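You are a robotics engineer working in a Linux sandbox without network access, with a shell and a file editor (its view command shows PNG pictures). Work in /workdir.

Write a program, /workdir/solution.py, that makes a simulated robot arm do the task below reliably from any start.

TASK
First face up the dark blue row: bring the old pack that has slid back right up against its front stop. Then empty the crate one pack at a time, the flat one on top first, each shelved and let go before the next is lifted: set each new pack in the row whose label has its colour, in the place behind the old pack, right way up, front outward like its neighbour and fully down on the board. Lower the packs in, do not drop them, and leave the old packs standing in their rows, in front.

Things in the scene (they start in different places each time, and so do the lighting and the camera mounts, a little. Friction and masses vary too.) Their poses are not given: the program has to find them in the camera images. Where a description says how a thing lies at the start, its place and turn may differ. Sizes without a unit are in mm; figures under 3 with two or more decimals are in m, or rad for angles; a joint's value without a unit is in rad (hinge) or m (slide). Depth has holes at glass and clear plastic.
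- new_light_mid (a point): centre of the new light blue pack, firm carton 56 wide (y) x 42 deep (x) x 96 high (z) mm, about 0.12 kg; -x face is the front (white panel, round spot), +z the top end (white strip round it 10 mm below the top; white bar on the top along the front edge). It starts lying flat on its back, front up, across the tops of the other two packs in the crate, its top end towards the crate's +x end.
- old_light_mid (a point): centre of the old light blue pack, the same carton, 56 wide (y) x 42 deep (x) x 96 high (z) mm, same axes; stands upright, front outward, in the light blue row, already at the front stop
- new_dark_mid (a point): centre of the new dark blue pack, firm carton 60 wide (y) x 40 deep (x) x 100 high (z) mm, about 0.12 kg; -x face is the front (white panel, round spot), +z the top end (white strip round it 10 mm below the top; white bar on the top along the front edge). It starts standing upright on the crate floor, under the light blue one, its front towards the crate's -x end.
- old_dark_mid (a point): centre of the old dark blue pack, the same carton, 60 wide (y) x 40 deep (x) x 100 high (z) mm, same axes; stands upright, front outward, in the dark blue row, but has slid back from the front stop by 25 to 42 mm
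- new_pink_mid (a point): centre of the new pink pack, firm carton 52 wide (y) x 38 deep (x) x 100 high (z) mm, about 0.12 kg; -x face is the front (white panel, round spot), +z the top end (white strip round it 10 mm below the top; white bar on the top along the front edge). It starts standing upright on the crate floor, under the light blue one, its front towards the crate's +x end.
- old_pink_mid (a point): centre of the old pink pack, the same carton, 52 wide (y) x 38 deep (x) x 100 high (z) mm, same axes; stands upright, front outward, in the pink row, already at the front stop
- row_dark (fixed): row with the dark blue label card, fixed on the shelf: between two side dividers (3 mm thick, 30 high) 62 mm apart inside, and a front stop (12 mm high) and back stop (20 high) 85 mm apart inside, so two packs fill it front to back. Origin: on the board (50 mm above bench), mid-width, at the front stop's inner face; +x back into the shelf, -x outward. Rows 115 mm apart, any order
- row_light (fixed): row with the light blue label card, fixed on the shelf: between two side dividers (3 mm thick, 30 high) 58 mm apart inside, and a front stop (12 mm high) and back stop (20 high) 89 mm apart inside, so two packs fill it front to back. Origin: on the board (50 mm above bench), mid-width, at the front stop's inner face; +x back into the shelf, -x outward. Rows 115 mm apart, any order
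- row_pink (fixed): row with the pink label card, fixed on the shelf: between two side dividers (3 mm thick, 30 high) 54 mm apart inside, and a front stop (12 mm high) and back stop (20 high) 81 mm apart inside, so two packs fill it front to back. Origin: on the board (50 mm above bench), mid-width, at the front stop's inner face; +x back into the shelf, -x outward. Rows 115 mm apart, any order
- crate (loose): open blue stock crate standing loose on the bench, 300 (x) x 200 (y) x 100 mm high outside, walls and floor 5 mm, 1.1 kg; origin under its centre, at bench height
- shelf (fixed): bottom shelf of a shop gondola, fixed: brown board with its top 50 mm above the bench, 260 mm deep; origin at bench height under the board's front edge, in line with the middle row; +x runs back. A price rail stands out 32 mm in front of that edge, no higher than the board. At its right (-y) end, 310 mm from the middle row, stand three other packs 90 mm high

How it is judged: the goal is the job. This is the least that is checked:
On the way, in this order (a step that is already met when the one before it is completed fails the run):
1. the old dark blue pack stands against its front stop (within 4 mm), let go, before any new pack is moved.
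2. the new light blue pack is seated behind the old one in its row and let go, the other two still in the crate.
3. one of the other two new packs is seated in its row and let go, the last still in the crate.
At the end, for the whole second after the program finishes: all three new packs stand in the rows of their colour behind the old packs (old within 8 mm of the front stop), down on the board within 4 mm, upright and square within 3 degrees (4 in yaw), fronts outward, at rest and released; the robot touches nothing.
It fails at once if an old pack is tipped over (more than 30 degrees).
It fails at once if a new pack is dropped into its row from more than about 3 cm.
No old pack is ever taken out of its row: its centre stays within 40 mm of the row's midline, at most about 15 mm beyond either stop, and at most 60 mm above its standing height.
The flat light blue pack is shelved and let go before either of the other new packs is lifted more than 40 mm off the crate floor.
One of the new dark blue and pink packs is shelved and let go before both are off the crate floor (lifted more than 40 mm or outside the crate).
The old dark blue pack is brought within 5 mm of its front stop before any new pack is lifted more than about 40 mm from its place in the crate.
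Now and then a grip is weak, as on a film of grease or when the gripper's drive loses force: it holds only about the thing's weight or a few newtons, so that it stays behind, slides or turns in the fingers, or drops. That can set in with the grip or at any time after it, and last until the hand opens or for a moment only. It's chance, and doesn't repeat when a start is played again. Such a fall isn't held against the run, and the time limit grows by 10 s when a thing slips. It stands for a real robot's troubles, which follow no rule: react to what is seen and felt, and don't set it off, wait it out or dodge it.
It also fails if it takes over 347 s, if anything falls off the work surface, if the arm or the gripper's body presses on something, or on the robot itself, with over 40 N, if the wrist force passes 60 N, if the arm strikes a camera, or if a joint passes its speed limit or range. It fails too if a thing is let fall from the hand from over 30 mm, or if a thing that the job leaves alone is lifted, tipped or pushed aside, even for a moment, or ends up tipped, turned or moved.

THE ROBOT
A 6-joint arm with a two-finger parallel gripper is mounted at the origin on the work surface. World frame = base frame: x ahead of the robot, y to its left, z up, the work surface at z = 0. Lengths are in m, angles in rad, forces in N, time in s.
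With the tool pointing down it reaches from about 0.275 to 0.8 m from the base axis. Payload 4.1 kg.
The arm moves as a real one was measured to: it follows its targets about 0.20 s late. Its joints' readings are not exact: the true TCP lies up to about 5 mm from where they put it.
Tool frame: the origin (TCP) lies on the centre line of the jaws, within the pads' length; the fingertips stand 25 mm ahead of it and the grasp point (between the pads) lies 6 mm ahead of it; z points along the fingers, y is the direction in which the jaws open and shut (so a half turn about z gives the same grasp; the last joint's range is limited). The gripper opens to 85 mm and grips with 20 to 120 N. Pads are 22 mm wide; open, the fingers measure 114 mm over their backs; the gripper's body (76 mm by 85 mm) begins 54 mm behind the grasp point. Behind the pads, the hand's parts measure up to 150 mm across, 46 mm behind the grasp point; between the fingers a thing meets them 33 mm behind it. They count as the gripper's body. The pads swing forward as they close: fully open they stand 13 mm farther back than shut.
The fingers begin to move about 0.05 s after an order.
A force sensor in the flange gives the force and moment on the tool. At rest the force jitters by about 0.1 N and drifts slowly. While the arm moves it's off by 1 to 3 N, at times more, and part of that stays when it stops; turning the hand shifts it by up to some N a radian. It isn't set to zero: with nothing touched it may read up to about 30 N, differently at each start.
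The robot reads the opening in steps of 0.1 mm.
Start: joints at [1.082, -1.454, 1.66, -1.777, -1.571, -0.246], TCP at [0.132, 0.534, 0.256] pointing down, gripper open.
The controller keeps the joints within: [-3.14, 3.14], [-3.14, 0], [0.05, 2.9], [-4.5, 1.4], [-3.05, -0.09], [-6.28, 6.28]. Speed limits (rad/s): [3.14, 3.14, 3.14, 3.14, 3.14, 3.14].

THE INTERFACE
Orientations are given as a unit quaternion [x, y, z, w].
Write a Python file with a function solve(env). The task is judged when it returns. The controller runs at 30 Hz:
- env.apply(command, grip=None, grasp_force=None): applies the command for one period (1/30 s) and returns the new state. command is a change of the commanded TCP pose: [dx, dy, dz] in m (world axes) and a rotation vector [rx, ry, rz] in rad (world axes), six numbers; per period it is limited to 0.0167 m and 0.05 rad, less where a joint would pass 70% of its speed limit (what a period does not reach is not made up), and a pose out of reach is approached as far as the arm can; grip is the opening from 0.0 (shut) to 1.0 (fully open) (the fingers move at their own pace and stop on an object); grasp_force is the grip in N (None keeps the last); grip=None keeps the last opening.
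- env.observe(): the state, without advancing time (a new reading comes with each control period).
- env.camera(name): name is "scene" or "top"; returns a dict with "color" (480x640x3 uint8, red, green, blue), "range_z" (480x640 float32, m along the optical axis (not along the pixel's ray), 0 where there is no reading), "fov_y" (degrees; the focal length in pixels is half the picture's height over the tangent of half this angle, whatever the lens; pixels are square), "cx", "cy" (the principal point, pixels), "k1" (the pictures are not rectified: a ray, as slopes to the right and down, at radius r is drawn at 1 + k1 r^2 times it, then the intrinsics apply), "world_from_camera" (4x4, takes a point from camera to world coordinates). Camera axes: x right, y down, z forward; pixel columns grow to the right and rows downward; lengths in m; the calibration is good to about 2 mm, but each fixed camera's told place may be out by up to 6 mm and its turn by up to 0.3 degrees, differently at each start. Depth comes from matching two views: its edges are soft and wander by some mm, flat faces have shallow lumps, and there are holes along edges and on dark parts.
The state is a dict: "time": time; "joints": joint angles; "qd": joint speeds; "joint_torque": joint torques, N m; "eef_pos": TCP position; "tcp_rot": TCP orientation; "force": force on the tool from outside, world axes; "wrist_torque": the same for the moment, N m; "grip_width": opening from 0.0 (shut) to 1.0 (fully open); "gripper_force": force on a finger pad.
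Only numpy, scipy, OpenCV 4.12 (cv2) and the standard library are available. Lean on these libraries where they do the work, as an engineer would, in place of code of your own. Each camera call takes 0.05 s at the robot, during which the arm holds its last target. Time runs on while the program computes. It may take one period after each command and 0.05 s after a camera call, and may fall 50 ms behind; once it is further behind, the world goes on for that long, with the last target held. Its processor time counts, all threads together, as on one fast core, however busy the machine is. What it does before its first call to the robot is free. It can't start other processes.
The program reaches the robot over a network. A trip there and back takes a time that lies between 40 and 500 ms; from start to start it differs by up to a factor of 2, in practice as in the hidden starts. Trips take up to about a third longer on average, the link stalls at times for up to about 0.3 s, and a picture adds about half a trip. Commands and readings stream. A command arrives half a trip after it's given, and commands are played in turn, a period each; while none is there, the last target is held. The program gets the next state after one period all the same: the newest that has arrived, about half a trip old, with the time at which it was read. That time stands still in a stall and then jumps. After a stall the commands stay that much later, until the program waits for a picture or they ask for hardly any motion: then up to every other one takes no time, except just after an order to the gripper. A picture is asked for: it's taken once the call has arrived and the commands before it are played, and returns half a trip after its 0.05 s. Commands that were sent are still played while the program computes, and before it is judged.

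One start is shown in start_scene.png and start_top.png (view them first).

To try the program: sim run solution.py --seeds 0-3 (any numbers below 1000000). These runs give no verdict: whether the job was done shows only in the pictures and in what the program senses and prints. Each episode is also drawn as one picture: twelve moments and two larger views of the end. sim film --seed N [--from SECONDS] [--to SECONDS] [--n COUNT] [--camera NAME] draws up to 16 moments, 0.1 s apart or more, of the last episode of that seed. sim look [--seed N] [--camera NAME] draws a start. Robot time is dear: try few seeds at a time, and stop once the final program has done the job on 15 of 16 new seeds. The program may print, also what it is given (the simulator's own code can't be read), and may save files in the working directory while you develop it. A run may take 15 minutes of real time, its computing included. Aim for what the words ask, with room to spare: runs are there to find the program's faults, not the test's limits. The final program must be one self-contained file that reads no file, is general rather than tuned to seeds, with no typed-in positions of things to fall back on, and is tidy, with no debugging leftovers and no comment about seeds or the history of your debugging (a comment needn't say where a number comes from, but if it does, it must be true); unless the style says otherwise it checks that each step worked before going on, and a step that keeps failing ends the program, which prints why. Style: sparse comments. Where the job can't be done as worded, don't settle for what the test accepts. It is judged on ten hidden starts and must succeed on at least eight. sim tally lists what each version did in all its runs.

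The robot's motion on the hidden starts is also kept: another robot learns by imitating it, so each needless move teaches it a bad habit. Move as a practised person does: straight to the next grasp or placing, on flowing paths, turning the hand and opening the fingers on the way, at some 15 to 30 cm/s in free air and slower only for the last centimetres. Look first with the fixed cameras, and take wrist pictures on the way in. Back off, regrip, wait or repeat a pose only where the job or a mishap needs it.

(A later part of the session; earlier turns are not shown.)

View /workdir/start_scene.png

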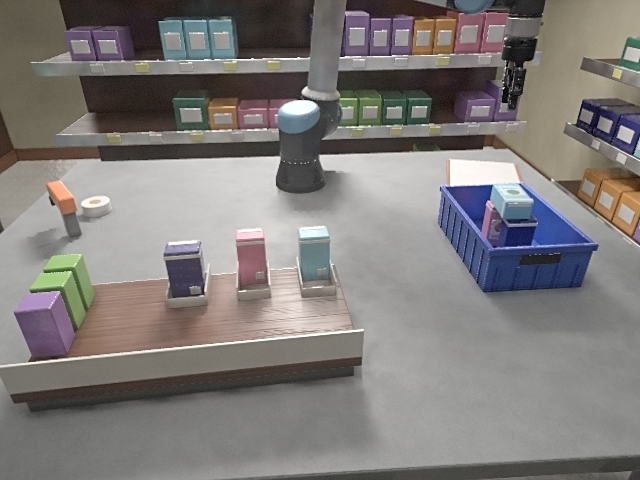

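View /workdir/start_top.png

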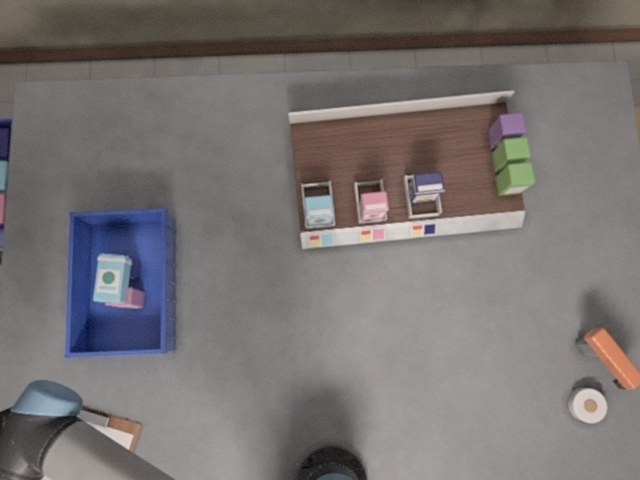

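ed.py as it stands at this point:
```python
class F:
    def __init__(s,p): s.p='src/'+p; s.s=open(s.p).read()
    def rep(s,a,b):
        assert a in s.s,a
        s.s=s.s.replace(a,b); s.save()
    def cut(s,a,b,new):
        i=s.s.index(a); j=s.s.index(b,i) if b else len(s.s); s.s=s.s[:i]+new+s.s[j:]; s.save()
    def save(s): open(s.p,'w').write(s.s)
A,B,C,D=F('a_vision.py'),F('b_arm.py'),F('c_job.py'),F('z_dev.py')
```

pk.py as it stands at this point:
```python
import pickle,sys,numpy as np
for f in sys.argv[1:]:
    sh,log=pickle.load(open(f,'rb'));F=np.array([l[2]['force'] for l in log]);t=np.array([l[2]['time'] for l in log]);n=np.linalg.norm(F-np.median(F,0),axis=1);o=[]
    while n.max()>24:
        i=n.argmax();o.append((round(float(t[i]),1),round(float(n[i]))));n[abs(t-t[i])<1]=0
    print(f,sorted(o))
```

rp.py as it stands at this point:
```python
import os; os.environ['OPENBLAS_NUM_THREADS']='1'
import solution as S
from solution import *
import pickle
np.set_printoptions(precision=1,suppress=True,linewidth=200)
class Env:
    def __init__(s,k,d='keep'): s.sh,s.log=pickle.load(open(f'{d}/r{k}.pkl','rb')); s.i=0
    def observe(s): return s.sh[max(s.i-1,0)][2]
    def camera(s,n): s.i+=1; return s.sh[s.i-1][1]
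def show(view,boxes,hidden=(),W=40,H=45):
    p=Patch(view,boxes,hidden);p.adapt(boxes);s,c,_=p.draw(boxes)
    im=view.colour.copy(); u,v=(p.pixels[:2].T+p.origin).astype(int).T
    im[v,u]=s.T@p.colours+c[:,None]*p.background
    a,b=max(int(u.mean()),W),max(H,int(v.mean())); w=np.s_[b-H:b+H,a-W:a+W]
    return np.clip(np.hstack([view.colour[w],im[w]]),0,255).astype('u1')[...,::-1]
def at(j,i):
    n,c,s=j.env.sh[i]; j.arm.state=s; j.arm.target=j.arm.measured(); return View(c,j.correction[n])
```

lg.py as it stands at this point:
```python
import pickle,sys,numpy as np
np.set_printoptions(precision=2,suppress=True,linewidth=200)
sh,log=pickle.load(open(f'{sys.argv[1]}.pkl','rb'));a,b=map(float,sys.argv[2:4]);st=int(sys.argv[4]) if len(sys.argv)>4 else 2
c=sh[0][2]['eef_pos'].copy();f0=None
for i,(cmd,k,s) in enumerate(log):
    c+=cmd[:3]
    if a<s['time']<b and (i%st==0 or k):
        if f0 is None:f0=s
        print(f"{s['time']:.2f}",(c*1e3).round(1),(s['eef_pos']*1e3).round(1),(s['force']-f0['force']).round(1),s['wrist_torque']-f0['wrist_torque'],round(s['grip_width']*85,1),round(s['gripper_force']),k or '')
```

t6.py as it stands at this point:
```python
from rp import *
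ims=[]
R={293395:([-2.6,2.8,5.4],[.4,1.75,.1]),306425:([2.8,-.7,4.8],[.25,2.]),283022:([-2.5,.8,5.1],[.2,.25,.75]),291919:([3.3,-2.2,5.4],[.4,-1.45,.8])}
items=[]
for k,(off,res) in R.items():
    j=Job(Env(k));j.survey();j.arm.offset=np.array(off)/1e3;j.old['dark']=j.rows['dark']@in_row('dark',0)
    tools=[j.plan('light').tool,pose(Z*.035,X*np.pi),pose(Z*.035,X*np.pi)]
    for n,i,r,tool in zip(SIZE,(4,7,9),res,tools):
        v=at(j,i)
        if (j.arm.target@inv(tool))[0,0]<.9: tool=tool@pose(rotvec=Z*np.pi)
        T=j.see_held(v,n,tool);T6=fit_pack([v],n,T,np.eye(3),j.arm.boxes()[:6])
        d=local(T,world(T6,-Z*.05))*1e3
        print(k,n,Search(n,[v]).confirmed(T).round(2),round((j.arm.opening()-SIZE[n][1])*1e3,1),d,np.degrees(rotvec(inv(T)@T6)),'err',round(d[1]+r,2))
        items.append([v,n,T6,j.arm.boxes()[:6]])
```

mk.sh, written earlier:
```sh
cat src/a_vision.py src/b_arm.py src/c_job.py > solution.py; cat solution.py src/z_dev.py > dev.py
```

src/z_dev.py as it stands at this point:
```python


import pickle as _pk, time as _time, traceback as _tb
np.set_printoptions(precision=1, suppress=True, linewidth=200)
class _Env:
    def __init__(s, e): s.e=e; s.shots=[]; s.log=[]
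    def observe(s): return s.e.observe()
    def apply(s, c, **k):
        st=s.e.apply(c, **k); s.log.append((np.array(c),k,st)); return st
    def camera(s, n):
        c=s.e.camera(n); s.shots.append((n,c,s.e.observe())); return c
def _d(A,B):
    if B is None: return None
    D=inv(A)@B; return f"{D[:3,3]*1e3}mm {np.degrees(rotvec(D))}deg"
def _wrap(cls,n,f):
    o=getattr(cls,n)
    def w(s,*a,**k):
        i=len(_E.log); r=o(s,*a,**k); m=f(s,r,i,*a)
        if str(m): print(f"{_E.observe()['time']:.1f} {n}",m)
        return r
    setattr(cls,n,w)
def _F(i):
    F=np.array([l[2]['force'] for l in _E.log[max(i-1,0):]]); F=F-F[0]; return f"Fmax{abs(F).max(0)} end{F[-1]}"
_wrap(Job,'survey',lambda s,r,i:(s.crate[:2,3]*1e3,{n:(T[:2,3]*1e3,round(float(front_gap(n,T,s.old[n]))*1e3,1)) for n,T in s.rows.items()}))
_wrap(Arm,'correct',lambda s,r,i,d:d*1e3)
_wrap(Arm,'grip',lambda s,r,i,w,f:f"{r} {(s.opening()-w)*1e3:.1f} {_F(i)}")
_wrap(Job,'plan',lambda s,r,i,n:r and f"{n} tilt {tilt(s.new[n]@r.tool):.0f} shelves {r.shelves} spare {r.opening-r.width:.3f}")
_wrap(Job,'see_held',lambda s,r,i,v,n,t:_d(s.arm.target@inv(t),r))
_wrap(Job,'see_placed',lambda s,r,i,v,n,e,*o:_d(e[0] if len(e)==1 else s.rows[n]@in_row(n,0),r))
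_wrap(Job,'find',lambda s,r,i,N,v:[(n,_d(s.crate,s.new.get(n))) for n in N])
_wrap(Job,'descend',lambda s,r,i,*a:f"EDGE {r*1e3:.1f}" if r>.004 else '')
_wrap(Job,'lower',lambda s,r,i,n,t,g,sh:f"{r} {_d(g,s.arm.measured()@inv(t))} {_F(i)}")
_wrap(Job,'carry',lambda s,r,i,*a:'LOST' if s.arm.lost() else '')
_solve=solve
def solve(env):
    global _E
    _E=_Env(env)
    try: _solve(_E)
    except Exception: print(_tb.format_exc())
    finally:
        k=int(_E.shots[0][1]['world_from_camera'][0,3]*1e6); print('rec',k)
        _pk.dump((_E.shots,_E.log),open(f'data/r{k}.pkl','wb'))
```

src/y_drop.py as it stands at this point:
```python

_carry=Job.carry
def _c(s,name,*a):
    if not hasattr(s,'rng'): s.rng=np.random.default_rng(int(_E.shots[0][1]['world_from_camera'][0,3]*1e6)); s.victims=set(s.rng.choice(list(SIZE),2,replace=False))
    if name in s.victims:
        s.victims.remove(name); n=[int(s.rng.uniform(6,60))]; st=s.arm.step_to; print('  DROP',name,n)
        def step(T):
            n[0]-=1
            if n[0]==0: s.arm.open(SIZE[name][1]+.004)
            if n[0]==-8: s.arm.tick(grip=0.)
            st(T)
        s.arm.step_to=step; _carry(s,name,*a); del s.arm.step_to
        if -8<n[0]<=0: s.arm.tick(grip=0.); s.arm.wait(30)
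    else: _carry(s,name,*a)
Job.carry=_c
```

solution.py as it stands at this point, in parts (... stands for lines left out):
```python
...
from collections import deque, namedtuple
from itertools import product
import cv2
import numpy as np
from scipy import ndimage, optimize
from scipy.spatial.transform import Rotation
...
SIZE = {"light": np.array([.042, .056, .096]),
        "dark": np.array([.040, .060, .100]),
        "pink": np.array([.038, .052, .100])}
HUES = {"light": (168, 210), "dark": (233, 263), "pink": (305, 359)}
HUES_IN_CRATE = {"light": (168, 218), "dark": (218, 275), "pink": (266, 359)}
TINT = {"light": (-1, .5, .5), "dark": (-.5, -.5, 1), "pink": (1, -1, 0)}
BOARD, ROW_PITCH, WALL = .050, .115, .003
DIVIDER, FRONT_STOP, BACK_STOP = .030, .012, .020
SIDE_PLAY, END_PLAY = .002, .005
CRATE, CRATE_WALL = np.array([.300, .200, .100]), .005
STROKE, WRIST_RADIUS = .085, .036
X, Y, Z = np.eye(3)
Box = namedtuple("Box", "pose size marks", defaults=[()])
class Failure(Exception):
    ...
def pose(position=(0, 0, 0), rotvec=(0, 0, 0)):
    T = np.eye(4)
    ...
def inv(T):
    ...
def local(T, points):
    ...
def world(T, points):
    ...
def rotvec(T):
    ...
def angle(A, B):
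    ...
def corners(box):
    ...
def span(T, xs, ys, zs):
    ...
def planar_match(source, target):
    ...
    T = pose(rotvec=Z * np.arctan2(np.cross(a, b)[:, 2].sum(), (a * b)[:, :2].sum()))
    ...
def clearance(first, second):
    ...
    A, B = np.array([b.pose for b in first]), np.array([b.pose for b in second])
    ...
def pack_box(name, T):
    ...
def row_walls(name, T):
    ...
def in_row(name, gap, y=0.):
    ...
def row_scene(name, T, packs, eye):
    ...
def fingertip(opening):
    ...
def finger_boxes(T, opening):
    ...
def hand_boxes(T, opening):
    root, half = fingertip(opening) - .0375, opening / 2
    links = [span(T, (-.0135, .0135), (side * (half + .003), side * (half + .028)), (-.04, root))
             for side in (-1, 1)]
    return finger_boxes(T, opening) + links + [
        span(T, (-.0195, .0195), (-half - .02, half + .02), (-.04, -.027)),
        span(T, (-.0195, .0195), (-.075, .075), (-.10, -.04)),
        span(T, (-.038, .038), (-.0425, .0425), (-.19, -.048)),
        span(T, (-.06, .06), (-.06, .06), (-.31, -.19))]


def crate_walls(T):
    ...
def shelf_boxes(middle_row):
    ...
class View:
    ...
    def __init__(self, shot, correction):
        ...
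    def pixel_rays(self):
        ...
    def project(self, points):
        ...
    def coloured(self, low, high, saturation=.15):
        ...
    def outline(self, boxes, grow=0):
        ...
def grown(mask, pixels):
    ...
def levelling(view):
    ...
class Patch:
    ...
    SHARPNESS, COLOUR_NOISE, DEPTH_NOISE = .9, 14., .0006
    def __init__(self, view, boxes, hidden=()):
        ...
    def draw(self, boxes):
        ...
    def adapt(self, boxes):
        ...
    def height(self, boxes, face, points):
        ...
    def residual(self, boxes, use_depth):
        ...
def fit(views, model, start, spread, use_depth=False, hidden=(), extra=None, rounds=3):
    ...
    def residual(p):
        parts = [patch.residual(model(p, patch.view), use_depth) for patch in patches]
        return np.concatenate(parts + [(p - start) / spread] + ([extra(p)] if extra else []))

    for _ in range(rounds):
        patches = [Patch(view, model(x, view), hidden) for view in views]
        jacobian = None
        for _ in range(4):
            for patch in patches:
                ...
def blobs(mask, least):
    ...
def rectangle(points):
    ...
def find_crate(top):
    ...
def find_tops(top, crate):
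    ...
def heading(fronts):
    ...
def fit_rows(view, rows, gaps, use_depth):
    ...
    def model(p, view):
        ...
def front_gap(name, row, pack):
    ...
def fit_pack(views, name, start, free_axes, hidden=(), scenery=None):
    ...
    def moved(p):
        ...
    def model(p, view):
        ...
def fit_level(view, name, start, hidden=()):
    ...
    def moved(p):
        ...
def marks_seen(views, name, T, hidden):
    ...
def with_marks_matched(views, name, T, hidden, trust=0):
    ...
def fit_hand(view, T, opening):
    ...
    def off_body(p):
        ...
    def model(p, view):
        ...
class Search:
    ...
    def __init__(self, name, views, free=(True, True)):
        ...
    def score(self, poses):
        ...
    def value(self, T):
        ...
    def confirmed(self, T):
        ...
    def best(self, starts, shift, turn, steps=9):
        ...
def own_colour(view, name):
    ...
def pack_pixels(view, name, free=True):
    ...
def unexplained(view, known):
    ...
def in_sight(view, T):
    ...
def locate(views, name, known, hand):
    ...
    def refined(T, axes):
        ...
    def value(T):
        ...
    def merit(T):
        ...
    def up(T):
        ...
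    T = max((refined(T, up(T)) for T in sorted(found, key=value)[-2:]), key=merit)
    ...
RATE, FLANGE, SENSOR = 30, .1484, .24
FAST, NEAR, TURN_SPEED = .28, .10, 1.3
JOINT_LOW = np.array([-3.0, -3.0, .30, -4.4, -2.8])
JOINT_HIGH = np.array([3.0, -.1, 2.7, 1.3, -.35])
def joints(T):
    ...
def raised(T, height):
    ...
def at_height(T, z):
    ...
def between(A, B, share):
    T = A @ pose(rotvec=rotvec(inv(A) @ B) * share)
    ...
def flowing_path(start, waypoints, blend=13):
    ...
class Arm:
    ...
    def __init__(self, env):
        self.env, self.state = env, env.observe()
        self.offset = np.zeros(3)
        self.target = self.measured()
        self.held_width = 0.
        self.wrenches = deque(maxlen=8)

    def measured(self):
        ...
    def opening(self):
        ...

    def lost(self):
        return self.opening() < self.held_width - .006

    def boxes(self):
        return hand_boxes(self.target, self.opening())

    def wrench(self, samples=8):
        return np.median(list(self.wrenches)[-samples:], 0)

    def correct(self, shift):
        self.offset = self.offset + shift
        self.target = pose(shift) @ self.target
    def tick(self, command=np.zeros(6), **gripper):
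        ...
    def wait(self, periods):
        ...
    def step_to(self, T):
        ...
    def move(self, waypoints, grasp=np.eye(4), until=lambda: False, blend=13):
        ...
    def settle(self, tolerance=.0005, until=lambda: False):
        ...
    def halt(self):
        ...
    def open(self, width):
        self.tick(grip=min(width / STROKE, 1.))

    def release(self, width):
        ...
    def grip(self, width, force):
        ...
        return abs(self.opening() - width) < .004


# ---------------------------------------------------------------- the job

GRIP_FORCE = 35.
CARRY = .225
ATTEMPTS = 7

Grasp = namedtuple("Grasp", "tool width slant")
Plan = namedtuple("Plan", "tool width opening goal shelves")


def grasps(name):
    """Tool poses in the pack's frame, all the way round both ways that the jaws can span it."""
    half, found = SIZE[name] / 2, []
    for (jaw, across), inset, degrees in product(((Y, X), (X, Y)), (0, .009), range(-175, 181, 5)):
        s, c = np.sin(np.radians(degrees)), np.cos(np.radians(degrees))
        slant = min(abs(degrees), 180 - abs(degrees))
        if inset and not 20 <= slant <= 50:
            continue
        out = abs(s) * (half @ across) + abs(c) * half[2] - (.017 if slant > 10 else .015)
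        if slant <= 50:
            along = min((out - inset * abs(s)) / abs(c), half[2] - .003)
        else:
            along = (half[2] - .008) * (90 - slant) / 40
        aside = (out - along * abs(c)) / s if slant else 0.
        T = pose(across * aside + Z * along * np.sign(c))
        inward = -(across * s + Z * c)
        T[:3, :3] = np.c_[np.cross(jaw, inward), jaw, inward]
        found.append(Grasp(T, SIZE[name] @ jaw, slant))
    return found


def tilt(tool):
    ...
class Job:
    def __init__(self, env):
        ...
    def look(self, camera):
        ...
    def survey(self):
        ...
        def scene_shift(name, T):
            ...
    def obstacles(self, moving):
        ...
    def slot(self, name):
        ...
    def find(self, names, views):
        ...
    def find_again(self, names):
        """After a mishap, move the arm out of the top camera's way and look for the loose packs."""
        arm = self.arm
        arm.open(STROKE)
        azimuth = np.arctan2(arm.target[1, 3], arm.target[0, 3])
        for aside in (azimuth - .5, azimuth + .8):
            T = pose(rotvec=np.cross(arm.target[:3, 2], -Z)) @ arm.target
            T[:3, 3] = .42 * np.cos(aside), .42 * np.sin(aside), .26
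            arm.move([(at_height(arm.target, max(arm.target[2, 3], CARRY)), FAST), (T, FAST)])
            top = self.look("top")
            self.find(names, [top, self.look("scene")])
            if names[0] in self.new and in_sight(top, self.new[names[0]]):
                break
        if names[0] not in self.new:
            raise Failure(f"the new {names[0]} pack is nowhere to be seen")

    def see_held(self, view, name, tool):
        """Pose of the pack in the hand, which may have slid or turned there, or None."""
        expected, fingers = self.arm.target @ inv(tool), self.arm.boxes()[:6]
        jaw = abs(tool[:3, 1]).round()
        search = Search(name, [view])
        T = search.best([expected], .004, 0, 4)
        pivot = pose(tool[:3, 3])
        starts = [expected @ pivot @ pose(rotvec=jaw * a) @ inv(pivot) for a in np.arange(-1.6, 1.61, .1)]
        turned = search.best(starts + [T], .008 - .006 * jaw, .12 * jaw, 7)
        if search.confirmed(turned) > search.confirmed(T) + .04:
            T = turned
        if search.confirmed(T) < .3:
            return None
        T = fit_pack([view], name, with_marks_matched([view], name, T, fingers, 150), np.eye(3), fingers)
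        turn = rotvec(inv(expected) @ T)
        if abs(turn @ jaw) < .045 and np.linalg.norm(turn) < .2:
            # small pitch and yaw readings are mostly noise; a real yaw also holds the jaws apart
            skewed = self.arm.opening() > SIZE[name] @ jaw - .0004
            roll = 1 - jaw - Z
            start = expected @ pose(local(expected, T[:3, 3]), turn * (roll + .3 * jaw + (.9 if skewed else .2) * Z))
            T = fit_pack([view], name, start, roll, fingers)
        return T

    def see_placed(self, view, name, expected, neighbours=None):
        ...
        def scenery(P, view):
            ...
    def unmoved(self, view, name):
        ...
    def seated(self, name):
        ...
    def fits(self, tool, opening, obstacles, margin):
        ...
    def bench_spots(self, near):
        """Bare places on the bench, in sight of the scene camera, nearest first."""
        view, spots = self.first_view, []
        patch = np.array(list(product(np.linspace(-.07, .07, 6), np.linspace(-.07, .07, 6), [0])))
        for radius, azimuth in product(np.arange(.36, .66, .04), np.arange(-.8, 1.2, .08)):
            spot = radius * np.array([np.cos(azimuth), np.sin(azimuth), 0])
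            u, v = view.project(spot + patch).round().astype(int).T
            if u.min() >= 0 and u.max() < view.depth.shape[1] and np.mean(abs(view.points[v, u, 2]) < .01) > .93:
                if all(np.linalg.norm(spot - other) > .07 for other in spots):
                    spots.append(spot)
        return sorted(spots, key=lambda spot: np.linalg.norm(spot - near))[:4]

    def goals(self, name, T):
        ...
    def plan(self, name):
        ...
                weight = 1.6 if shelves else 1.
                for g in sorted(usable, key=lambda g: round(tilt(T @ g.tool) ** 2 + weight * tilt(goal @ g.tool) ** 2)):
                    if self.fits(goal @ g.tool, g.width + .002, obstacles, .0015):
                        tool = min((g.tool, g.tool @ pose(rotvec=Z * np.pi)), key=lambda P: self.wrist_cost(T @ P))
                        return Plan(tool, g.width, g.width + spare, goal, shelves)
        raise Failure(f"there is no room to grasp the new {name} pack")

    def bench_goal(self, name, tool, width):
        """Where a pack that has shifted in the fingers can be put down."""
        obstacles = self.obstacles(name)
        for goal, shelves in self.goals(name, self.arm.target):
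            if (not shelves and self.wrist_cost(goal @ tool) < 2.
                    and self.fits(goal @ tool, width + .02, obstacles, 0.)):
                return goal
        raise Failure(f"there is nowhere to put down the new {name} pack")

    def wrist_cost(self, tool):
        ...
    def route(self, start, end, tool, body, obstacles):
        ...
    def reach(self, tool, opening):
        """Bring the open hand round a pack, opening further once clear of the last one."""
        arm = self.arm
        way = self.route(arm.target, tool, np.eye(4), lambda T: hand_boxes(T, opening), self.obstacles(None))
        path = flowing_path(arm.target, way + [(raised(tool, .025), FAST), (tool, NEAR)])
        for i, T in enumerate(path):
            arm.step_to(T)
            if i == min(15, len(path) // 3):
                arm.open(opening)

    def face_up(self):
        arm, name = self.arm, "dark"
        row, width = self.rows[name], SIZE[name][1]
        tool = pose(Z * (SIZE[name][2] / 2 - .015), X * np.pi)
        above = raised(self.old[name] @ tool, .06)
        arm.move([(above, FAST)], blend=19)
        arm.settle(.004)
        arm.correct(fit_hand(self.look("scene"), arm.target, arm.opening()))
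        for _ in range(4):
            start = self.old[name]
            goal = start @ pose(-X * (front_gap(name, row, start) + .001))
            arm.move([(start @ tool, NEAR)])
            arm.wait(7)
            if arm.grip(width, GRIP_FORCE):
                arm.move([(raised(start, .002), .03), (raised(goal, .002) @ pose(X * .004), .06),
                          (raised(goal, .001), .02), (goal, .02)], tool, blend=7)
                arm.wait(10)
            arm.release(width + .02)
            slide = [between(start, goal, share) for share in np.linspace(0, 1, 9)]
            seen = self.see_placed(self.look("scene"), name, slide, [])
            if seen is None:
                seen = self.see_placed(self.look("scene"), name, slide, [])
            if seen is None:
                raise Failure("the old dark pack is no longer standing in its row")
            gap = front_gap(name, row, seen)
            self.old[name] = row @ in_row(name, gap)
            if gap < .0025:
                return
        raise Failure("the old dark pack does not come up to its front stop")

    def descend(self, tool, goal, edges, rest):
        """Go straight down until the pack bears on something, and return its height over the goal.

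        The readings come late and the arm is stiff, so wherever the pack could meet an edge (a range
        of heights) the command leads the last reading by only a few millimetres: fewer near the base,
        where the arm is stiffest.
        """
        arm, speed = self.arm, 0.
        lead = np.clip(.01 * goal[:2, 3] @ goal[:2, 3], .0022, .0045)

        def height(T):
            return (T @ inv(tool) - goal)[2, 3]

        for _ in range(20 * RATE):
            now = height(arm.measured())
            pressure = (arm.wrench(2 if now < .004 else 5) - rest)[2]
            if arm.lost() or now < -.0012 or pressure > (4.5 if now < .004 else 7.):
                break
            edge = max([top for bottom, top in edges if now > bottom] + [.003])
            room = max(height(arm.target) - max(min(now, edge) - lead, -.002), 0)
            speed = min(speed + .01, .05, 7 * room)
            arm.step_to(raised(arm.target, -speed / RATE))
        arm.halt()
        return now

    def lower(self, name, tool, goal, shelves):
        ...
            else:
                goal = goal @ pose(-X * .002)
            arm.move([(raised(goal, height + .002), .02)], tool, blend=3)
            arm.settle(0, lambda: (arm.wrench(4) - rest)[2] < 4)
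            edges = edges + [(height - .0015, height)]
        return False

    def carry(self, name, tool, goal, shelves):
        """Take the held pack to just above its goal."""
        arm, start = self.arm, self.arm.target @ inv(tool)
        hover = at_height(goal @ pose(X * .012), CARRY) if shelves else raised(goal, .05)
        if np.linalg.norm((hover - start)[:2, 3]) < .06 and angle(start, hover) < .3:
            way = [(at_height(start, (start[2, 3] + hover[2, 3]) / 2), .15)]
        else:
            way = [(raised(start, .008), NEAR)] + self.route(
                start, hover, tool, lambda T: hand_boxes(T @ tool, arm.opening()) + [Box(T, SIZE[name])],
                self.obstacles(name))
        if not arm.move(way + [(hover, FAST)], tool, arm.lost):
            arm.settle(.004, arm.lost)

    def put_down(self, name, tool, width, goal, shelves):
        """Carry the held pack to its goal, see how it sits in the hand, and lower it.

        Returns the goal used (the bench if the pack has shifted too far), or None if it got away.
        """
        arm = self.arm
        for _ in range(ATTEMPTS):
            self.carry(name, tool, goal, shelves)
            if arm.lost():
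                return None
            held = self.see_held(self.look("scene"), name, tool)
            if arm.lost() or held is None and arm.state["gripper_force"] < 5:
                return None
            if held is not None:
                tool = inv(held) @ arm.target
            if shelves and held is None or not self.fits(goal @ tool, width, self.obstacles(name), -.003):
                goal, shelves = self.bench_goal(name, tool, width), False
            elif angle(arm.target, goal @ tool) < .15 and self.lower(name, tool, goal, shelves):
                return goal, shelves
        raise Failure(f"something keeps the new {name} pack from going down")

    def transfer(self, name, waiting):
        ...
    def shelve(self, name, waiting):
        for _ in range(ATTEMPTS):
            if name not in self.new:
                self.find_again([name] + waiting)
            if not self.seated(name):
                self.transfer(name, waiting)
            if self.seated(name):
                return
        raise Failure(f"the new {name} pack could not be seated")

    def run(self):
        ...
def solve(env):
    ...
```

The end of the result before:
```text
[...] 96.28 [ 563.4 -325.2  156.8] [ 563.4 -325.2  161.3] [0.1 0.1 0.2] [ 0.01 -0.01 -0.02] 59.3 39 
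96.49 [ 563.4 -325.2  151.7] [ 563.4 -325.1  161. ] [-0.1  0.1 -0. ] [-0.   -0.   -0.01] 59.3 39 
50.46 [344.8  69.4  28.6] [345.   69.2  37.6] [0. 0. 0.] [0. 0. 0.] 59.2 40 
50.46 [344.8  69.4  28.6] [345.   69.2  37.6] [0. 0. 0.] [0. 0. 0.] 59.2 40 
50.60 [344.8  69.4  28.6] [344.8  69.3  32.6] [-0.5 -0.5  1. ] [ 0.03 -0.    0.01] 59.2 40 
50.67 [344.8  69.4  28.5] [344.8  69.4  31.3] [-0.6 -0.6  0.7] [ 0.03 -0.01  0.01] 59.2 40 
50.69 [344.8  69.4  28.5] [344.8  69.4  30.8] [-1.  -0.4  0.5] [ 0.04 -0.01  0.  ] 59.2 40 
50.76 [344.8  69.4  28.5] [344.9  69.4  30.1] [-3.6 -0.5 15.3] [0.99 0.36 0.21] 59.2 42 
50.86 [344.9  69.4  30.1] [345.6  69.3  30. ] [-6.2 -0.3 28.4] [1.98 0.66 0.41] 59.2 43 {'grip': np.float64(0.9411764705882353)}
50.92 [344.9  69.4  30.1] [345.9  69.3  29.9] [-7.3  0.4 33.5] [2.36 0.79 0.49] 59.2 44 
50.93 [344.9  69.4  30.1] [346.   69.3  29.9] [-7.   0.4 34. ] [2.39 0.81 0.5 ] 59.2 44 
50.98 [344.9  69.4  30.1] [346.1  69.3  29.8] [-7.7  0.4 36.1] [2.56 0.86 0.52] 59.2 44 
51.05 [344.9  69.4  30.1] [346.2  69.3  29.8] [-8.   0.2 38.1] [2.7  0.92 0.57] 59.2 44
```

```bash
cd /workdir; python3 - <<'E'
from ed import *
B.rep("deque(maxlen=8)","deque(maxlen=RATE)")
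B.rep("def wrench(self, samples=8)","def wrench(self, samples)")
C.cut("    def descend(","    def carry(",'''    def descend(self, target, edges, doubt):
        """Go straight down towards a tool pose until something is met, and return the height left.

        The readings come late and the arm is stiff, so near an edge (a range of heights) and within
        `doubt` of the target the command leads the last reading by only a few millimetres: fewer
        near the base, where the arm is stiffest.
        """
        arm, speed = self.arm, 0.
        lead = np.clip(.009 * target[:2, 3] @ target[:2, 3], .0018, .004)
        rest = arm.wrench(3)[2]
        for _ in range(20 * RATE):
            height = (arm.measured() - target)[2, 3]
            low = height < doubt + .003
            if arm.lost() or height < -doubt / 2 or arm.wrench(2 if low else 5)[2] - rest > (4.5 if low else 7.):
                break
            limits = [min(height, top) - lead for bottom, top in edges if height > bottom]
            limit = max(limits + [min(height - .6 * lead, doubt)])
            speed = min(speed + .01, .05, 7 * max((arm.target - target)[2, 3] - limit, 0))
            arm.step_to(raised(arm.target, -speed / RATE))
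        arm.halt()
        return height

    def side_caught(self, foot):
        """Lift off the edge that the pack's foot is on, and tell from the moment which side it was."""
        arm = self.arm
        lever = world(arm.target, -Z * SENSOR) - foot[:3, 3]
        arm.move([(raised(arm.target, .002), NEAR)], blend=3)
        arm.wait(6)
        arm.settle(.0007)
        loaded = np.mean(sorted(arm.wrenches, key=lambda wrench: wrench[2])[-6:], 0)
        force, moment = np.split(loaded - arm.wrench(3), 2)
        return np.sign((moment + np.cross(lever, force)) @ foot[:3, 0])

    def lower(self, name, tool, goal, shelves):
        """Set the held pack down on its goal, stepping off any edge it meets. True once it is down."""
        arm = self.arm
        if not shelves:
            arm.move([(raised(goal, .006), NEAR)], tool, arm.lost, 7)
            return self.descend(goal @ tool, [], .004) < .01 and not arm.lost()
        edges = [(DIVIDER - .0023, DIVIDER + .003), (BACK_STOP - .002, BACK_STOP + .001)]
        arm.move([(raised(goal, SIZE[name][2] - .015) @ pose(X * .008), .15),
                  (raised(goal, DIVIDER + .02), .15), (raised(goal, DIVIDER + .002), .08)], tool, arm.lost, 7)
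        for nudge in (.0014, .0011, .0008, .0012, .0006, .001):
            height = self.descend(goal @ tool, edges, .0007)
            if arm.lost() or not .008 < height < DIVIDER + .004:
                return height < .008 and not arm.lost()
            side = self.side_caught(raised(goal, height - SIZE[name][2] / 2))
            goal = goal @ pose(-Y * nudge * side if height > (DIVIDER + BACK_STOP) / 2 else -X * .002)
            arm.move([(raised(goal, height + .002), .02)], tool, blend=3)
            edges.append((height - .0015, height))
        return False

    def drag_clear(self, name):
        """With the shut fingertips on top of a fallen pack, slide it to where it can be grasped."""
        arm, T, obstacles = self.arm, self.new[name], self.obstacles(name)
        level = T[:3, np.argmin(abs(T[2, :3]))]
        yaws = np.arctan2(level[1], level[0]) + np.arange(8) * np.pi / 4
        top = T[:3, 3] + Z * (np.min(SIZE[name] / 2 / (abs(T[2, :3]) + 1e-6)) + fingertip(0))
        for distance, yaw in product((.03, .05, .08), np.r_[yaws[::2], yaws[1::2]]):
            along = world(pose(rotvec=Z * yaw), X)
            swept = [Box(pose(along * d + Z * .01) @ T, SIZE[name]) for d in np.arange(.01, distance + .02, .01)]
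            if clearance(swept, obstacles) < .002 or not self.usable(name, pose(along * distance) @ T, ROOMY[:1]):
                continue
            slide = pose(along * (distance + .012))
            for ahead in (0, .008, .016):
                presses = [pose(top + along * ahead, Z * turn) @ pose(rotvec=X * np.pi) for turn in yaws[::2]]
                for press in sorted(presses, key=self.wrist_cost):
                    if all(self.fits(P, 0, obstacles, .003) for P in (press, slide @ press)):
                        self.reach(raised(press, .008), 0)
                        self.descend(press, [], .006)
                        rest = arm.wrench(RATE)
                        if arm.move([(raised(arm.target, -.0005), .02), (raised(slide @ arm.target, -.0005), .012)],
                                    until=lambda: np.linalg.norm((arm.wrench(2) - rest)[:3]) > 30):
                            arm.halt()
                        arm.move([(raised(arm.target, .09), FAST)])
                        return
        raise Failure(f"there is no room to grasp the new {name} pack")

''')
C.cut("    def plan(","    def bench_goal",'''    def usable(self, name, T, allowances):
        """The grasps that fit on a pack at T, each with the widest spare opening that does."""
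        obstacles, found = self.obstacles(name), []
        for grasp in grasps(name):
            for spare, margin in allowances:
                if (self.fits(T @ grasp.tool, grasp.width + spare, obstacles, margin)
                        and clearance(finger_boxes(T @ grasp.tool, grasp.width), obstacles) > .002):
                    found.append((grasp, spare))
                    break
        return found

    def plan(self, name):
        """The most upright grasp that suits both where the pack is and its best goal, or None."""
        def cost(option):
            (tool, _), spare = option
            return round(tilt(T @ tool) ** 2 + (1.6 if shelves else 1.) * tilt(goal @ tool) ** 2 - 1e5 * spare)

        T, obstacles = self.new[name], self.obstacles(name)
        options = self.usable(name, T, ROOMY)
        for goal, shelves in self.goals(name, T) if options else ():
            for (tool, width), spare in sorted(options, key=cost):
                if self.fits(goal @ tool, width + .002, obstacles, .0015):
                    tool = min((tool, tool @ pose(rotvec=Z * np.pi)), key=lambda P: self.wrist_cost(T @ P))
                    return Plan(tool, width, width + spare, goal, shelves)
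        return None

''')
C.rep('"tool width slant"','"tool width"'); C.rep("SIZE[name] @ jaw, slant))","SIZE[name] @ jaw))")
C.rep("ATTEMPTS = 7\n","ATTEMPTS = 8\nROOMY = ((.024, .003), (.012, .0015))  # spare opening, and clearance round the hand\n")
C.rep('''        arm = self.arm
        tool, width, opening, goal, shelves = self.plan(name)
''','''        arm, plan = self.arm, self.plan(name)
        if plan is None:
            self.drag_clear(name)
            del self.new[name]
            return
        tool, width, opening, goal, shelves = plan
''')
C.rep("np.arange(.36, .66, .04)","np.arange(.36, .74, .04)")
C.rep("key=lambda spot: np.linalg.norm(spot - near))","key=lambda spot: np.linalg.norm(spot - near) + 2 * abs(np.linalg.norm(spot) - .5))")
C.rep("nearest first.","the handiest first.")
B.rep("        self.tick(grip=min(","        self.held_width = 0.\n        self.tick(grip=min(")
D.rep("_solve=solve","_wrap(Job,'drag_clear',lambda s,r,i,*a:_F(i))\n_solve=solve")
Y=F('y_drop.py')
Y.rep("set(s.rng.choice(list(SIZE),2,replace=False))","set(s.rng.choice(list(SIZE),2,replace=False))|{'light'}")
E
sh mk.sh; f() { grep -v -e drawn -e "grip True" -e correct -e "lower True" -e survey -e "see_placed \[" | cut -c1-230; }; sim run drop.py --seeds 16 | f; sed -i 's/uniform(6,60)/uniform(10,32)/' drop.py;  sim run drop.py --seeds 17-20 | f; python3 pk.py data/r*
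```

```text
seed 16: ran (20.82 s, 0.73 s of it while the program computed)
  peaks (forces smoothed over 0.04 s; joint_speed as a share of its limit): {'wrist_N': 3.75, 'joint_speed': 0.37}
  printed:
    11.3 plan light tilt 55 shelves True spare 0.024
      DROP light [43]
    19.1 see_held [-63.    7.3  73.2]mm [-108.3    1.8 -127.5]deg
    Stopped: there is nowhere to put down the new light pack
    rec 292876
1 run
seed 17: ran (20.43 s, 0.88 s of it while the program computed)
  peaks (forces smoothed over 0.04 s; joint_speed as a share of its limit): {'wrist_N': 8.69, 'joint_speed': 0.49}
  printed:
    11.3 plan light tilt 55 shelves True spare 0.024
      DROP light [23]
    18.9 see_held [-53.6  -7.9  59.1]mm [ 79.1  -5.7 160.4]deg
    Stopped: there is nowhere to put down the new light pack
    rec 319978
seed 18: ran (20.14 s, 0.84 s of it while the program computed)
  peaks (forces smoothed over 0.04 s; joint_speed as a share of its limit): {'wrist_N': 8.06, 'joint_speed': 0.56}
  printed:
    11.4 plan light tilt 55 shelves True spare 0.024
      DROP light [13]
    18.6 see_held [-56.1  -1.7  63. ]mm [ 85.2   1.3 154.2]deg
    Stopped: there is nowhere to put down the new light pack
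    rec 302620
seed 19: ran (32.88 s, 2.21 s of it while the program computed)
  peaks (forces smoothed over 0.04 s; joint_speed as a share of its limit): {'wrist_N': 16.23, 'joint_speed': 0.37}
  printed:
    19.4 plan light tilt 55 shelves True spare 0.024
      DROP light [19]
    26.7 see_held None
    31.1 find [('light', '[ 32.9 -47.2  33. ]mm [71.  66.5 66.5]deg'), ('dark', '[36.5  7.5 55. ]mm [0.  0.  0.2]deg'), ('pink', '[-30.1   0.2  55. ]mm [  0.    0.  174.3]deg')]
    31.2 plan None
    Stopped: there is no room to grasp the new light pack
    rec 315539
seed 20: ran (22.15 s, 0.88 s of it while the program computed)
  peaks (forces smoothed over 0.04 s; joint_speed as a share of its limit): {'wrist_N': 8.48, 'joint_speed': 0.3}
  printed:
    12.4 plan light tilt 55 shelves True spare 0.024
      DROP light [26]
    20.5 see_held [-65.1   3.2  73.8]mm [148.6   6.  -94.8]deg
    Stopped: there is nowhere to put down the new light pack
    rec 314340
4 run
data/r292876.pkl []
data/r302620.pkl []
data/r314340.pkl []
data/r315539.pkl [(16.9, 27)]
data/r319978.pkl []
```

```bash
cd /workdir; python3 - <<'E'
from ed import *
F('y_drop.py').rep("s.arm.open(SIZE[name][1]+.004)","s.arm.tick(grip=(SIZE[name][1]+.004)/STROKE)")
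C.rep("if search.confirmed(T) < .3:","if search.confirmed(T) < .45 or own_colour(view, name)[view.outline([Box(T, SIZE[name])])].mean() < .2:")
C.rep("def usable(self, name, T, allowances):","def usable(self, name, T, candidates):")
C.rep("for grasp in grasps(name):\n            for spare, margin in allowances:","for grasp in candidates:\n            for spare, margin in ROOMY:")
C.rep("self.usable(name, T, ROOMY)","self.usable(name, T, grasps(name))")
C.cut("    def drag_clear","    def carry(",'''    def drags(self, name):
        """Ways to slide a fallen pack, in one or two legs along its sides, to where it can be grasped."""
        T, obstacles = self.new[name], self.obstacles(name)
        along = T[:3, np.argmin(abs(T[2, :3]))] * (1, 1, 0)
        from_above = [grasp for grasp in grasps(name) if tilt(T @ grasp.tool) < 3]

        def room(shifts):
            return clearance([Box(pose(shift + Z * .01) @ T, SIZE[name]) for shift in shifts], obstacles)

        least = min(room([0 * Z]), .003) - .0015
        for a, b in sorted(product(np.arange(-8, 9) * .015, repeat=2), key=lambda legs: np.abs(legs).sum())[5:]:
            legs = along * a, np.cross(Z, along) * b
            end = sum(legs)
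            for corner in legs:
                if (room(np.r_[np.linspace(0 * Z, corner, 6), np.linspace(corner, end, 6)]) > least
                        and all(self.usable(name, pose(end * share) @ T, from_above) for share in (.85, 1))):
                    yield corner, end

    def drag_clear(self, name):
        """Slide a pack that cannot be grasped where it lies, with the shut fingertips on top of it."""
        arm, T, obstacles = self.arm, self.new[name], self.obstacles(name)
        top = T[:3, 3] + Z * (np.min(SIZE[name] / 2 / (abs(T[2, :3]) + 1e-6)) + fingertip(0))
        x, y, _ = T[:3, np.argmin(abs(T[2, :3]))]
        presses = [pose(top, Z * (np.arctan2(y, x) + k * np.pi / 2)) @ pose(X * aside, X * np.pi)
                   for k in range(4) for aside in (0, .009, -.009)]
        for shifts in self.drags(name):
            for press in sorted(presses, key=lambda P: round(self.wrist_cost(P), 1)):
                if all(self.fits(pose(shift) @ press, 0, obstacles, .003) for shift in (0 * Z, *shifts)):
                    self.reach(raised(press, .008), 0)
                    self.descend(press, [], .006)
                    rest = arm.wrench(RATE)
                    way = [(pose(shift - Z * .0003) @ arm.target, .015) for shift in (0 * Z, *shifts)]
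                    if arm.move(way, until=lambda: np.linalg.norm((arm.wrench(2) - rest)[:3]) > 30):
                        arm.halt()
                    arm.move([(raised(arm.target, .02), NEAR)], blend=5)
                    return
        raise Failure(f"there is no room to grasp the new {name} pack")

''')
C.rep("self.wrist_cost(goal @ tool) < 2.","self.wrist_cost(goal @ tool) < 2.6")
C.rep('''            arm.move([(at_height(arm.target, max(arm.target[2, 3], CARRY)), FAST), (T, FAST)])
''','''            arm.move([(at_height(arm.target, max(arm.target[2, 3], CARRY)), FAST), (T, FAST)])
            arm.open(STROKE)
''')
C.rep("        arm.open(STROKE)\n        azimuth","        azimuth")
E
sh mk.sh; python3 - <<'E'
from rp import *
import time
e=Env(315539,'data');print([(n,round(s['time'],1)) for n,c,s in e.sh]);j=Job(e);j.survey();st=j.old['dark'];row=j.rows['dark'];print(front_gap('dark',row,st))
for i in (3,4,5):
    T=j.see_placed(at(j,i),'dark',[between(st,row@in_row('dark',0),s) for s in np.linspace(0,1,9)],[]);print(front_gap('dark',row,T))
j.old['dark']=T;j.find(list(SIZE),[at(j,-2),at(j,-1)]);t=time.time();print(np.array(next(j.drags('light')))*1e3,time.time()-t)
E
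python3 lg.py data/r315539 9 18.5 10
```

```text
[('top', 0.5), ('scene', 1.5), ('scene', 6.5), ('scene', 11.2), ('scene', 15.2), ('scene', 19.2), ('scene', 26.7), ('top', 29.1), ('scene', 30.1)]
0.03251378841770361
0.01087023653531036
0.009551064020080387
0.0008686311774596077
9.28 [516.2 101.7 135.7] [543.6  99.9 133.9] [0. 0. 0.] [0. 0. 0.] 59.7 6 
9.57 [510.1 102.1 133.9] [540.5 100.1 135.1] [ 0.8  0.  -0.4] [-0.02 -0.02 -0.  ] 59.7 6 
9.94 [510.1 102.1 133.8] [521.2 101.4 135.8] [ 0.7 -0.1 -1.5] [ 0.18  0.   -0.  ] 59.3 38 
10.04 [510.1 102.1 133.8] [517.1 101.7 135.7] [ 0.7  0.5 -0.9] [ 0.25 -0.09 -0.01] 59.3 38 {'grip': np.float64(0.9411764705882353)}
10.13 [510.1 102.1 133.8] [514.4 101.9 135.6] [1.2 0.  2.9] [ 0.28 -0.32  0.  ] 59.3 38 
11.71 [516.3 101.7 133.8] [510.1 102.1 133.8] [-0.1 -0.2 -0.7] [-0.08  0.07  0.01] 80.0 0 
12.03 [522.  101.3 133.8] [510.1 102.1 133.8] [-0.3 -0.3 -0.5] [-0.06  0.08  0.01] 80.0 0 
12.21 [522.  101.3 133.8] [510.1 102.1 133.8] [-0.3 -0.3 -0.6] [-0.07  0.07 -0.  ] 80.0 0 {'grip': 0.0, 'grasp_force': 35.0}
12.40 [522.  101.3 133.8] [511.5 102.  133.8] [-0.4 -0.1 -0.7] [-0.06  0.09  0.01] 80.0 0 
12.74 [522.  101.3 133.8] [520.3 101.4 133.8] [-0.3 -0.5 -0.3] [-0.07  0.05  0.01] 80.0 0 
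13.08 [522.  101.3 133.9] [522.  101.3 134. ] [-1.1 -0.1  1.8] [-0.01  0.21  0.02] 59.3 40 
13.32 [512.9 101.9 135.5] [522.  101.4 133.8] [-0.3  0.6 -0.1] [ 0.14  0.03 -0.01] 59.7 3 
13.69 [510.1 102.1 133.8] [522.  101.4 133.8] [-0.2  0.6 -0.1] [ 0.13  0.04 -0.02] 59.7 3 
13.96 [510.1 102.1 133.8] [520.5 101.5 135. ] [ 0.2  0.6 -0.3] [ 0.14 -0.01 -0.  ] 59.7 3 {'grip': np.float64(0.9411764705882353)}
15.27 [510.2 102.1 133.8] [510.1 102.1 133.8] [ 0.1 -0.3 -0.2] [-0.06  0.07  0.02] 80.0 0 
15.65 [519.  101.5 133.8] [510.1 102.1 133.8] [ 0.2 -0.5 -0.3] [-0.06  0.07  0.01] 80.0 0 
16.00 [520.7 101.4 133.8] [510.3 102.1 133.8] [ 0.1 -0.3 -0.4] [-0.07  0.08  0.01] 80.0 0 
16.12 [520.7 101.4 133.8] [510.8 102.  133.8] [-0.1 -0.  -0.4] [-0.06  0.09  0.01] 80.0 0 {'grip': 0.0, 'grasp_force': 35.0}
16.29 [520.7 101.4 133.8] [514.  101.8 133.8] [-0.8 -0.1 -0.2] [-0.06  0.08  0.01] 80.0 0 
16.67 [520.7 101.4 133.8] [520.3 101.4 133.8] [-0.5 -0.1 -0.3] [-0.06  0.06  0.02] 80.0 0 
17.02 [520.5 101.4 134.4] [520.8 101.4 133.9] [-0.   0.   1.1] [0.06 0.04 0.  ] 59.3 40 
17.33 [511.2 102.  135. ] [520.8 101.4 133.9] [-0.3 -0.   1.3] [0.05 0.05 0.01] 59.3 40 
17.63 [510.1 102.1 133.8] [520.7 101.4 134. ] [ 0.  -0.  -1.6] [ 0.06  0.   -0.  ] 59.3 40 
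17.93 [510.1 102.1 133.8] [515.5 101.8 135.2] [ 0.   0.2 -1.6] [0.15 0.   0.  ] 59.3 40 {'grip': np.float64(0.9411764705882353)}
18.01 [510.1 102.1 133.8] [513.5 101.9 135.1] [ 0.3  0.3 -1.6] [0.17 0.01 0.01] 59.3 40 
Traceback (most recent call last):
  File "<stdin>", line 6, in <module>
StopIteration
```

```bash
cd /workdir; python3 - <<'E'
from ed import *
A.rep("side * (half + .028)","side * (half + .032)")
C.rep('''        if inset and not 20 <= slant <= 50:
            continue
        out = abs(s) * (half @ across) + abs(c) * half[2] - (.017 if slant > 10 else .015)
''','''        if inset and not (20 <= slant <= 50 or slant == 90):
            continue
        bite = -.005 if inset and slant == 90 else .017 if slant > 10 else .015
        out = abs(s) * (half @ across) + abs(c) * half[2] - bite
''')
C.cut("        def room(shifts)","    def drag_clear",'''        def room(shifts):
            return clearance([Box(pose(shift + Z * .01) @ T, SIZE[name]) for shift in shifts], solid)

        # as a last resort it may push the other packs in the crate aside
        unyielding = [box for box in obstacles if np.any(abs(local(self.crate, box.pose[:3, 3]))[:2] > (.135, .085))]
        grid = sorted(product(np.arange(-8, 9) * .015, repeat=2), key=lambda legs: np.abs(legs).sum())[5:]
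        for solid, (a, b) in product((obstacles, unyielding), grid):
            legs = along * a, np.cross(Z, along) * b
            end, least = sum(legs), min(room([0 * Z]), .003) - .0015
            for corner in legs:
                if (room(np.r_[np.linspace(0 * Z, corner, 6), np.linspace(corner, end, 6)]) > least
                        and all(self.usable(name, pose(end * share) @ T, from_above) for share in (.85, 1))):
                    yield corner, end

''')
C.rep("        for _ in range(4):\n            start = self.old","        for _ in range(ATTEMPTS):\n            start = self.old")
E
sh mk.sh; python3 - <<'E'
from rp import *
import time
e=Env(315539,'data');j=Job(e);j.survey();j.old['dark']=j.rows['dark']@in_row('dark',0)
j.find(list(SIZE),[at(j,-2),at(j,-1)]);t=time.time();print(np.array(next(j.drags('light')))*1e3,time.time()-t)
E
python3 t6.py | cut -c1-20 | tr '\n' ' '
cat > f.sh <<'E'
grep -v -e drawn -e "grip True" -e correct -e "lower True" -e survey -e "see_placed \[" -e printed: | sed 's/(forces smo.*limit)//' | cut -c1-230
E
rm data/r*; sed -i "s/set(s.rng.choice(list(SIZE),2,replace=False))|/set(s.rng.choice(list(SIZE),2,replace=False)[:0])|/" drop.py; sim run drop.py --seeds 16 | sh f.sh; sed -i 's/uniform(6,60)/uniform(10,32)/' drop.py;  sim run drop.py --seeds 17-20 | sh f.sh; python3 pk.py data/r*
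```

```text
293395 light 0.73 -0 293395 dark 0.79 -0. 293395 pink 0.81 -0. 306425 light 0.77 -0 306425 dark 0.74 0.3 283022 light 0.68 -0 283022 dark 0.78 -0. 283022 pink 0.81 -0. 291919 light 0.72 -0 291919 dark 0.75 -0. 291919 pink 0.74 -0. seed 16: stopped at 53.37 s: the force at the wrist passed 60 N (53.37 s, 2.9 s of it while the program computed)
  peaks : {'wrist_N': 63.73, 'joint_speed': 0.54}
    11.3 plan light tilt 55 shelves True spare 0.024
      DROP light [43]
    17.1 carry LOST
    22.2 find [('light', '[  12.6 -175.9   21. ]mm [ 76.1 -64.6  76.1]deg'), ('dark', '[33.4  8.  55. ]mm [0.  0.  3.7]deg'), ('pink', '[-32.1 -10.8  55. ]mm [  0.    0.  179.2]deg')]
    22.3 plan light tilt 25 shelves False spare 0.024
    30.4 see_held [ 0.1  0.6 -1.7]mm [-0.8  0.3  0.2]deg
    34.9 plan light tilt 0 shelves True spare 0.024
    42.0 see_held [-4.   0.4 -1. ]mm [-1.5  0.2  0.1]deg
    49.6 plan dark tilt 0 shelves True spare 0.024
    rec 292876
1 run
seed 17: ran (26.87 s, 3.02 s of it while the program computed)
  peaks : {'wrist_N': 8.49, 'joint_speed': 0.44}
    14.5 plan light tilt 55 shelves True spare 0.024
      DROP light [23]
    20.3 carry LOST
    24.5 find [('light', '[ 70.6 -48.   26. ]mm [-10.6  89.5  10.6]deg'), ('dark', '[-35.    5.9  55. ]mm [ 0.  0. -1.]deg'), ('pink', '[27.5  4.3 55. ]mm [  -0.    -0.  -179.3]deg')]
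    24.6 plan None
    Stopped: there is no room to grasp the new light pack
    rec 319978
seed 18: ran (74.57 s, 4.13 s of it while the program computed)
  peaks : {'wrist_N': 21.38, 'joint_speed': 0.55}
    14.8 plan light tilt 55 shelves True spare 0.024
      DROP light [13]
    19.9 carry LOST
    23.7 find [('light', '[  9.4  -7.8 126.4]mm [-1.8 90.   1.8]deg'), ('dark', '[ 28.9 -10.5  55. ]mm [0.  0.  6.4]deg'), ('pink', None)]
    23.8 plan light tilt 60 shelves True spare 0.024
    30.4 see_held [-1.7  0.5 -0.1]mm [-1.   0.3  0. ]deg
    38.6 find [('dark', '[28.7 -9.2 55. ]mm [0.  0.  4.6]deg'), ('pink', '[-32.1  -5.   55. ]mm [  -0.    -0.  -179.6]deg')]
    38.7 plan dark tilt 0 shelves True spare 0.024
    46.0 see_held [-3.7  0.4  1.3]mm [-2.3  0.5  0.3]deg
    48.5 descend EDGE 29.4
    54.9 plan pink tilt 0 shelves True spare 0.024
    63.5 see_held [3.  1.3 2.4]mm [-0.4  0.5 -0.2]deg
    Done: the dark blue row is faced up and the three new packs are shelved.
    rec 302620
seed 19: ran (24.16 s, 3.42 s of it while the program computed)
  peaks : {'wrist_N': 4.53, 'joint_speed': 0.39}
    11.5 plan light tilt 55 shelves True spare 0.024
      DROP light [19]
    16.5 carry LOST
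    21.0 find [('light', '[ 33.4 -52.6  33. ]mm [67.7 71.7 71.7]deg'), ('dark', '[36.6  7.3 55. ]mm [ 0.   0.  -0.2]deg'), ('pink', '[-30.2   2.4  55. ]mm [  0.    0.  179.3]deg')]
    21.1 plan None
    Stopped: there is no room to grasp the new light pack
    rec 315539
seed 20: stopped at 69.05 s: the force at the wrist passed 60 N (69.05 s, 3.97 s of it while the program computed)
  peaks : {'wrist_N': 60.66, 'joint_speed': 0.5}
    12.4 plan light tilt 55 shelves True spare 0.024
      DROP light [26]
    17.9 carry LOST
    22.5 find [('light', '[  81.4 -169.8   28. ]mm [76.1 57.3 57.3]deg'), ('dark', '[29.   3.2 55. ]mm [0.  0.  3.1]deg'), ('pink', '[-33.2   1.7  55. ]mm [  -0.    -0.  -179.3]deg')]
    22.6 plan None
    36.1 drag_clear Fmax[ 3.4  3.  16.5] end[ 0.7 -0.9  0.8]
    40.8 find [('light', '[  43.9 -190.    28. ]mm [76.1 57.4 57.4]deg'), ('dark', '[28.9  3.2 55. ]mm [0.  0.  2.7]deg'), ('pink', '[-33.1   1.9  55. ]mm [  -0.   -0. -179.]deg')]
    40.9 plan light tilt 25 shelves False spare 0.024
    48.2 see_held [ 1.3 -1.8 -4.2]mm [-0.1 -1.1  2. ]deg
    54.3 see_held [-18.8  -7.2  -4.4]mm [ 0.3 -0.9 -1.3]deg
    57.7 plan light tilt 0 shelves True spare 0.024
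    66.6 see_held [-3.1 -9.9 -1.6]mm [-1.6  0.5  3.9]deg
    68.3 descend EDGE 30.0
    rec 314340
4 run
data/r292876.pkl []
data/r302620.pkl []
data/r314340.pkl [(61.2, 29), (68.7, 46)]
data/r315539.pkl []
data/r319978.pkl []
Traceback (most recent call last):
  File "<stdin>", line 4, in <module>
StopIteration
```

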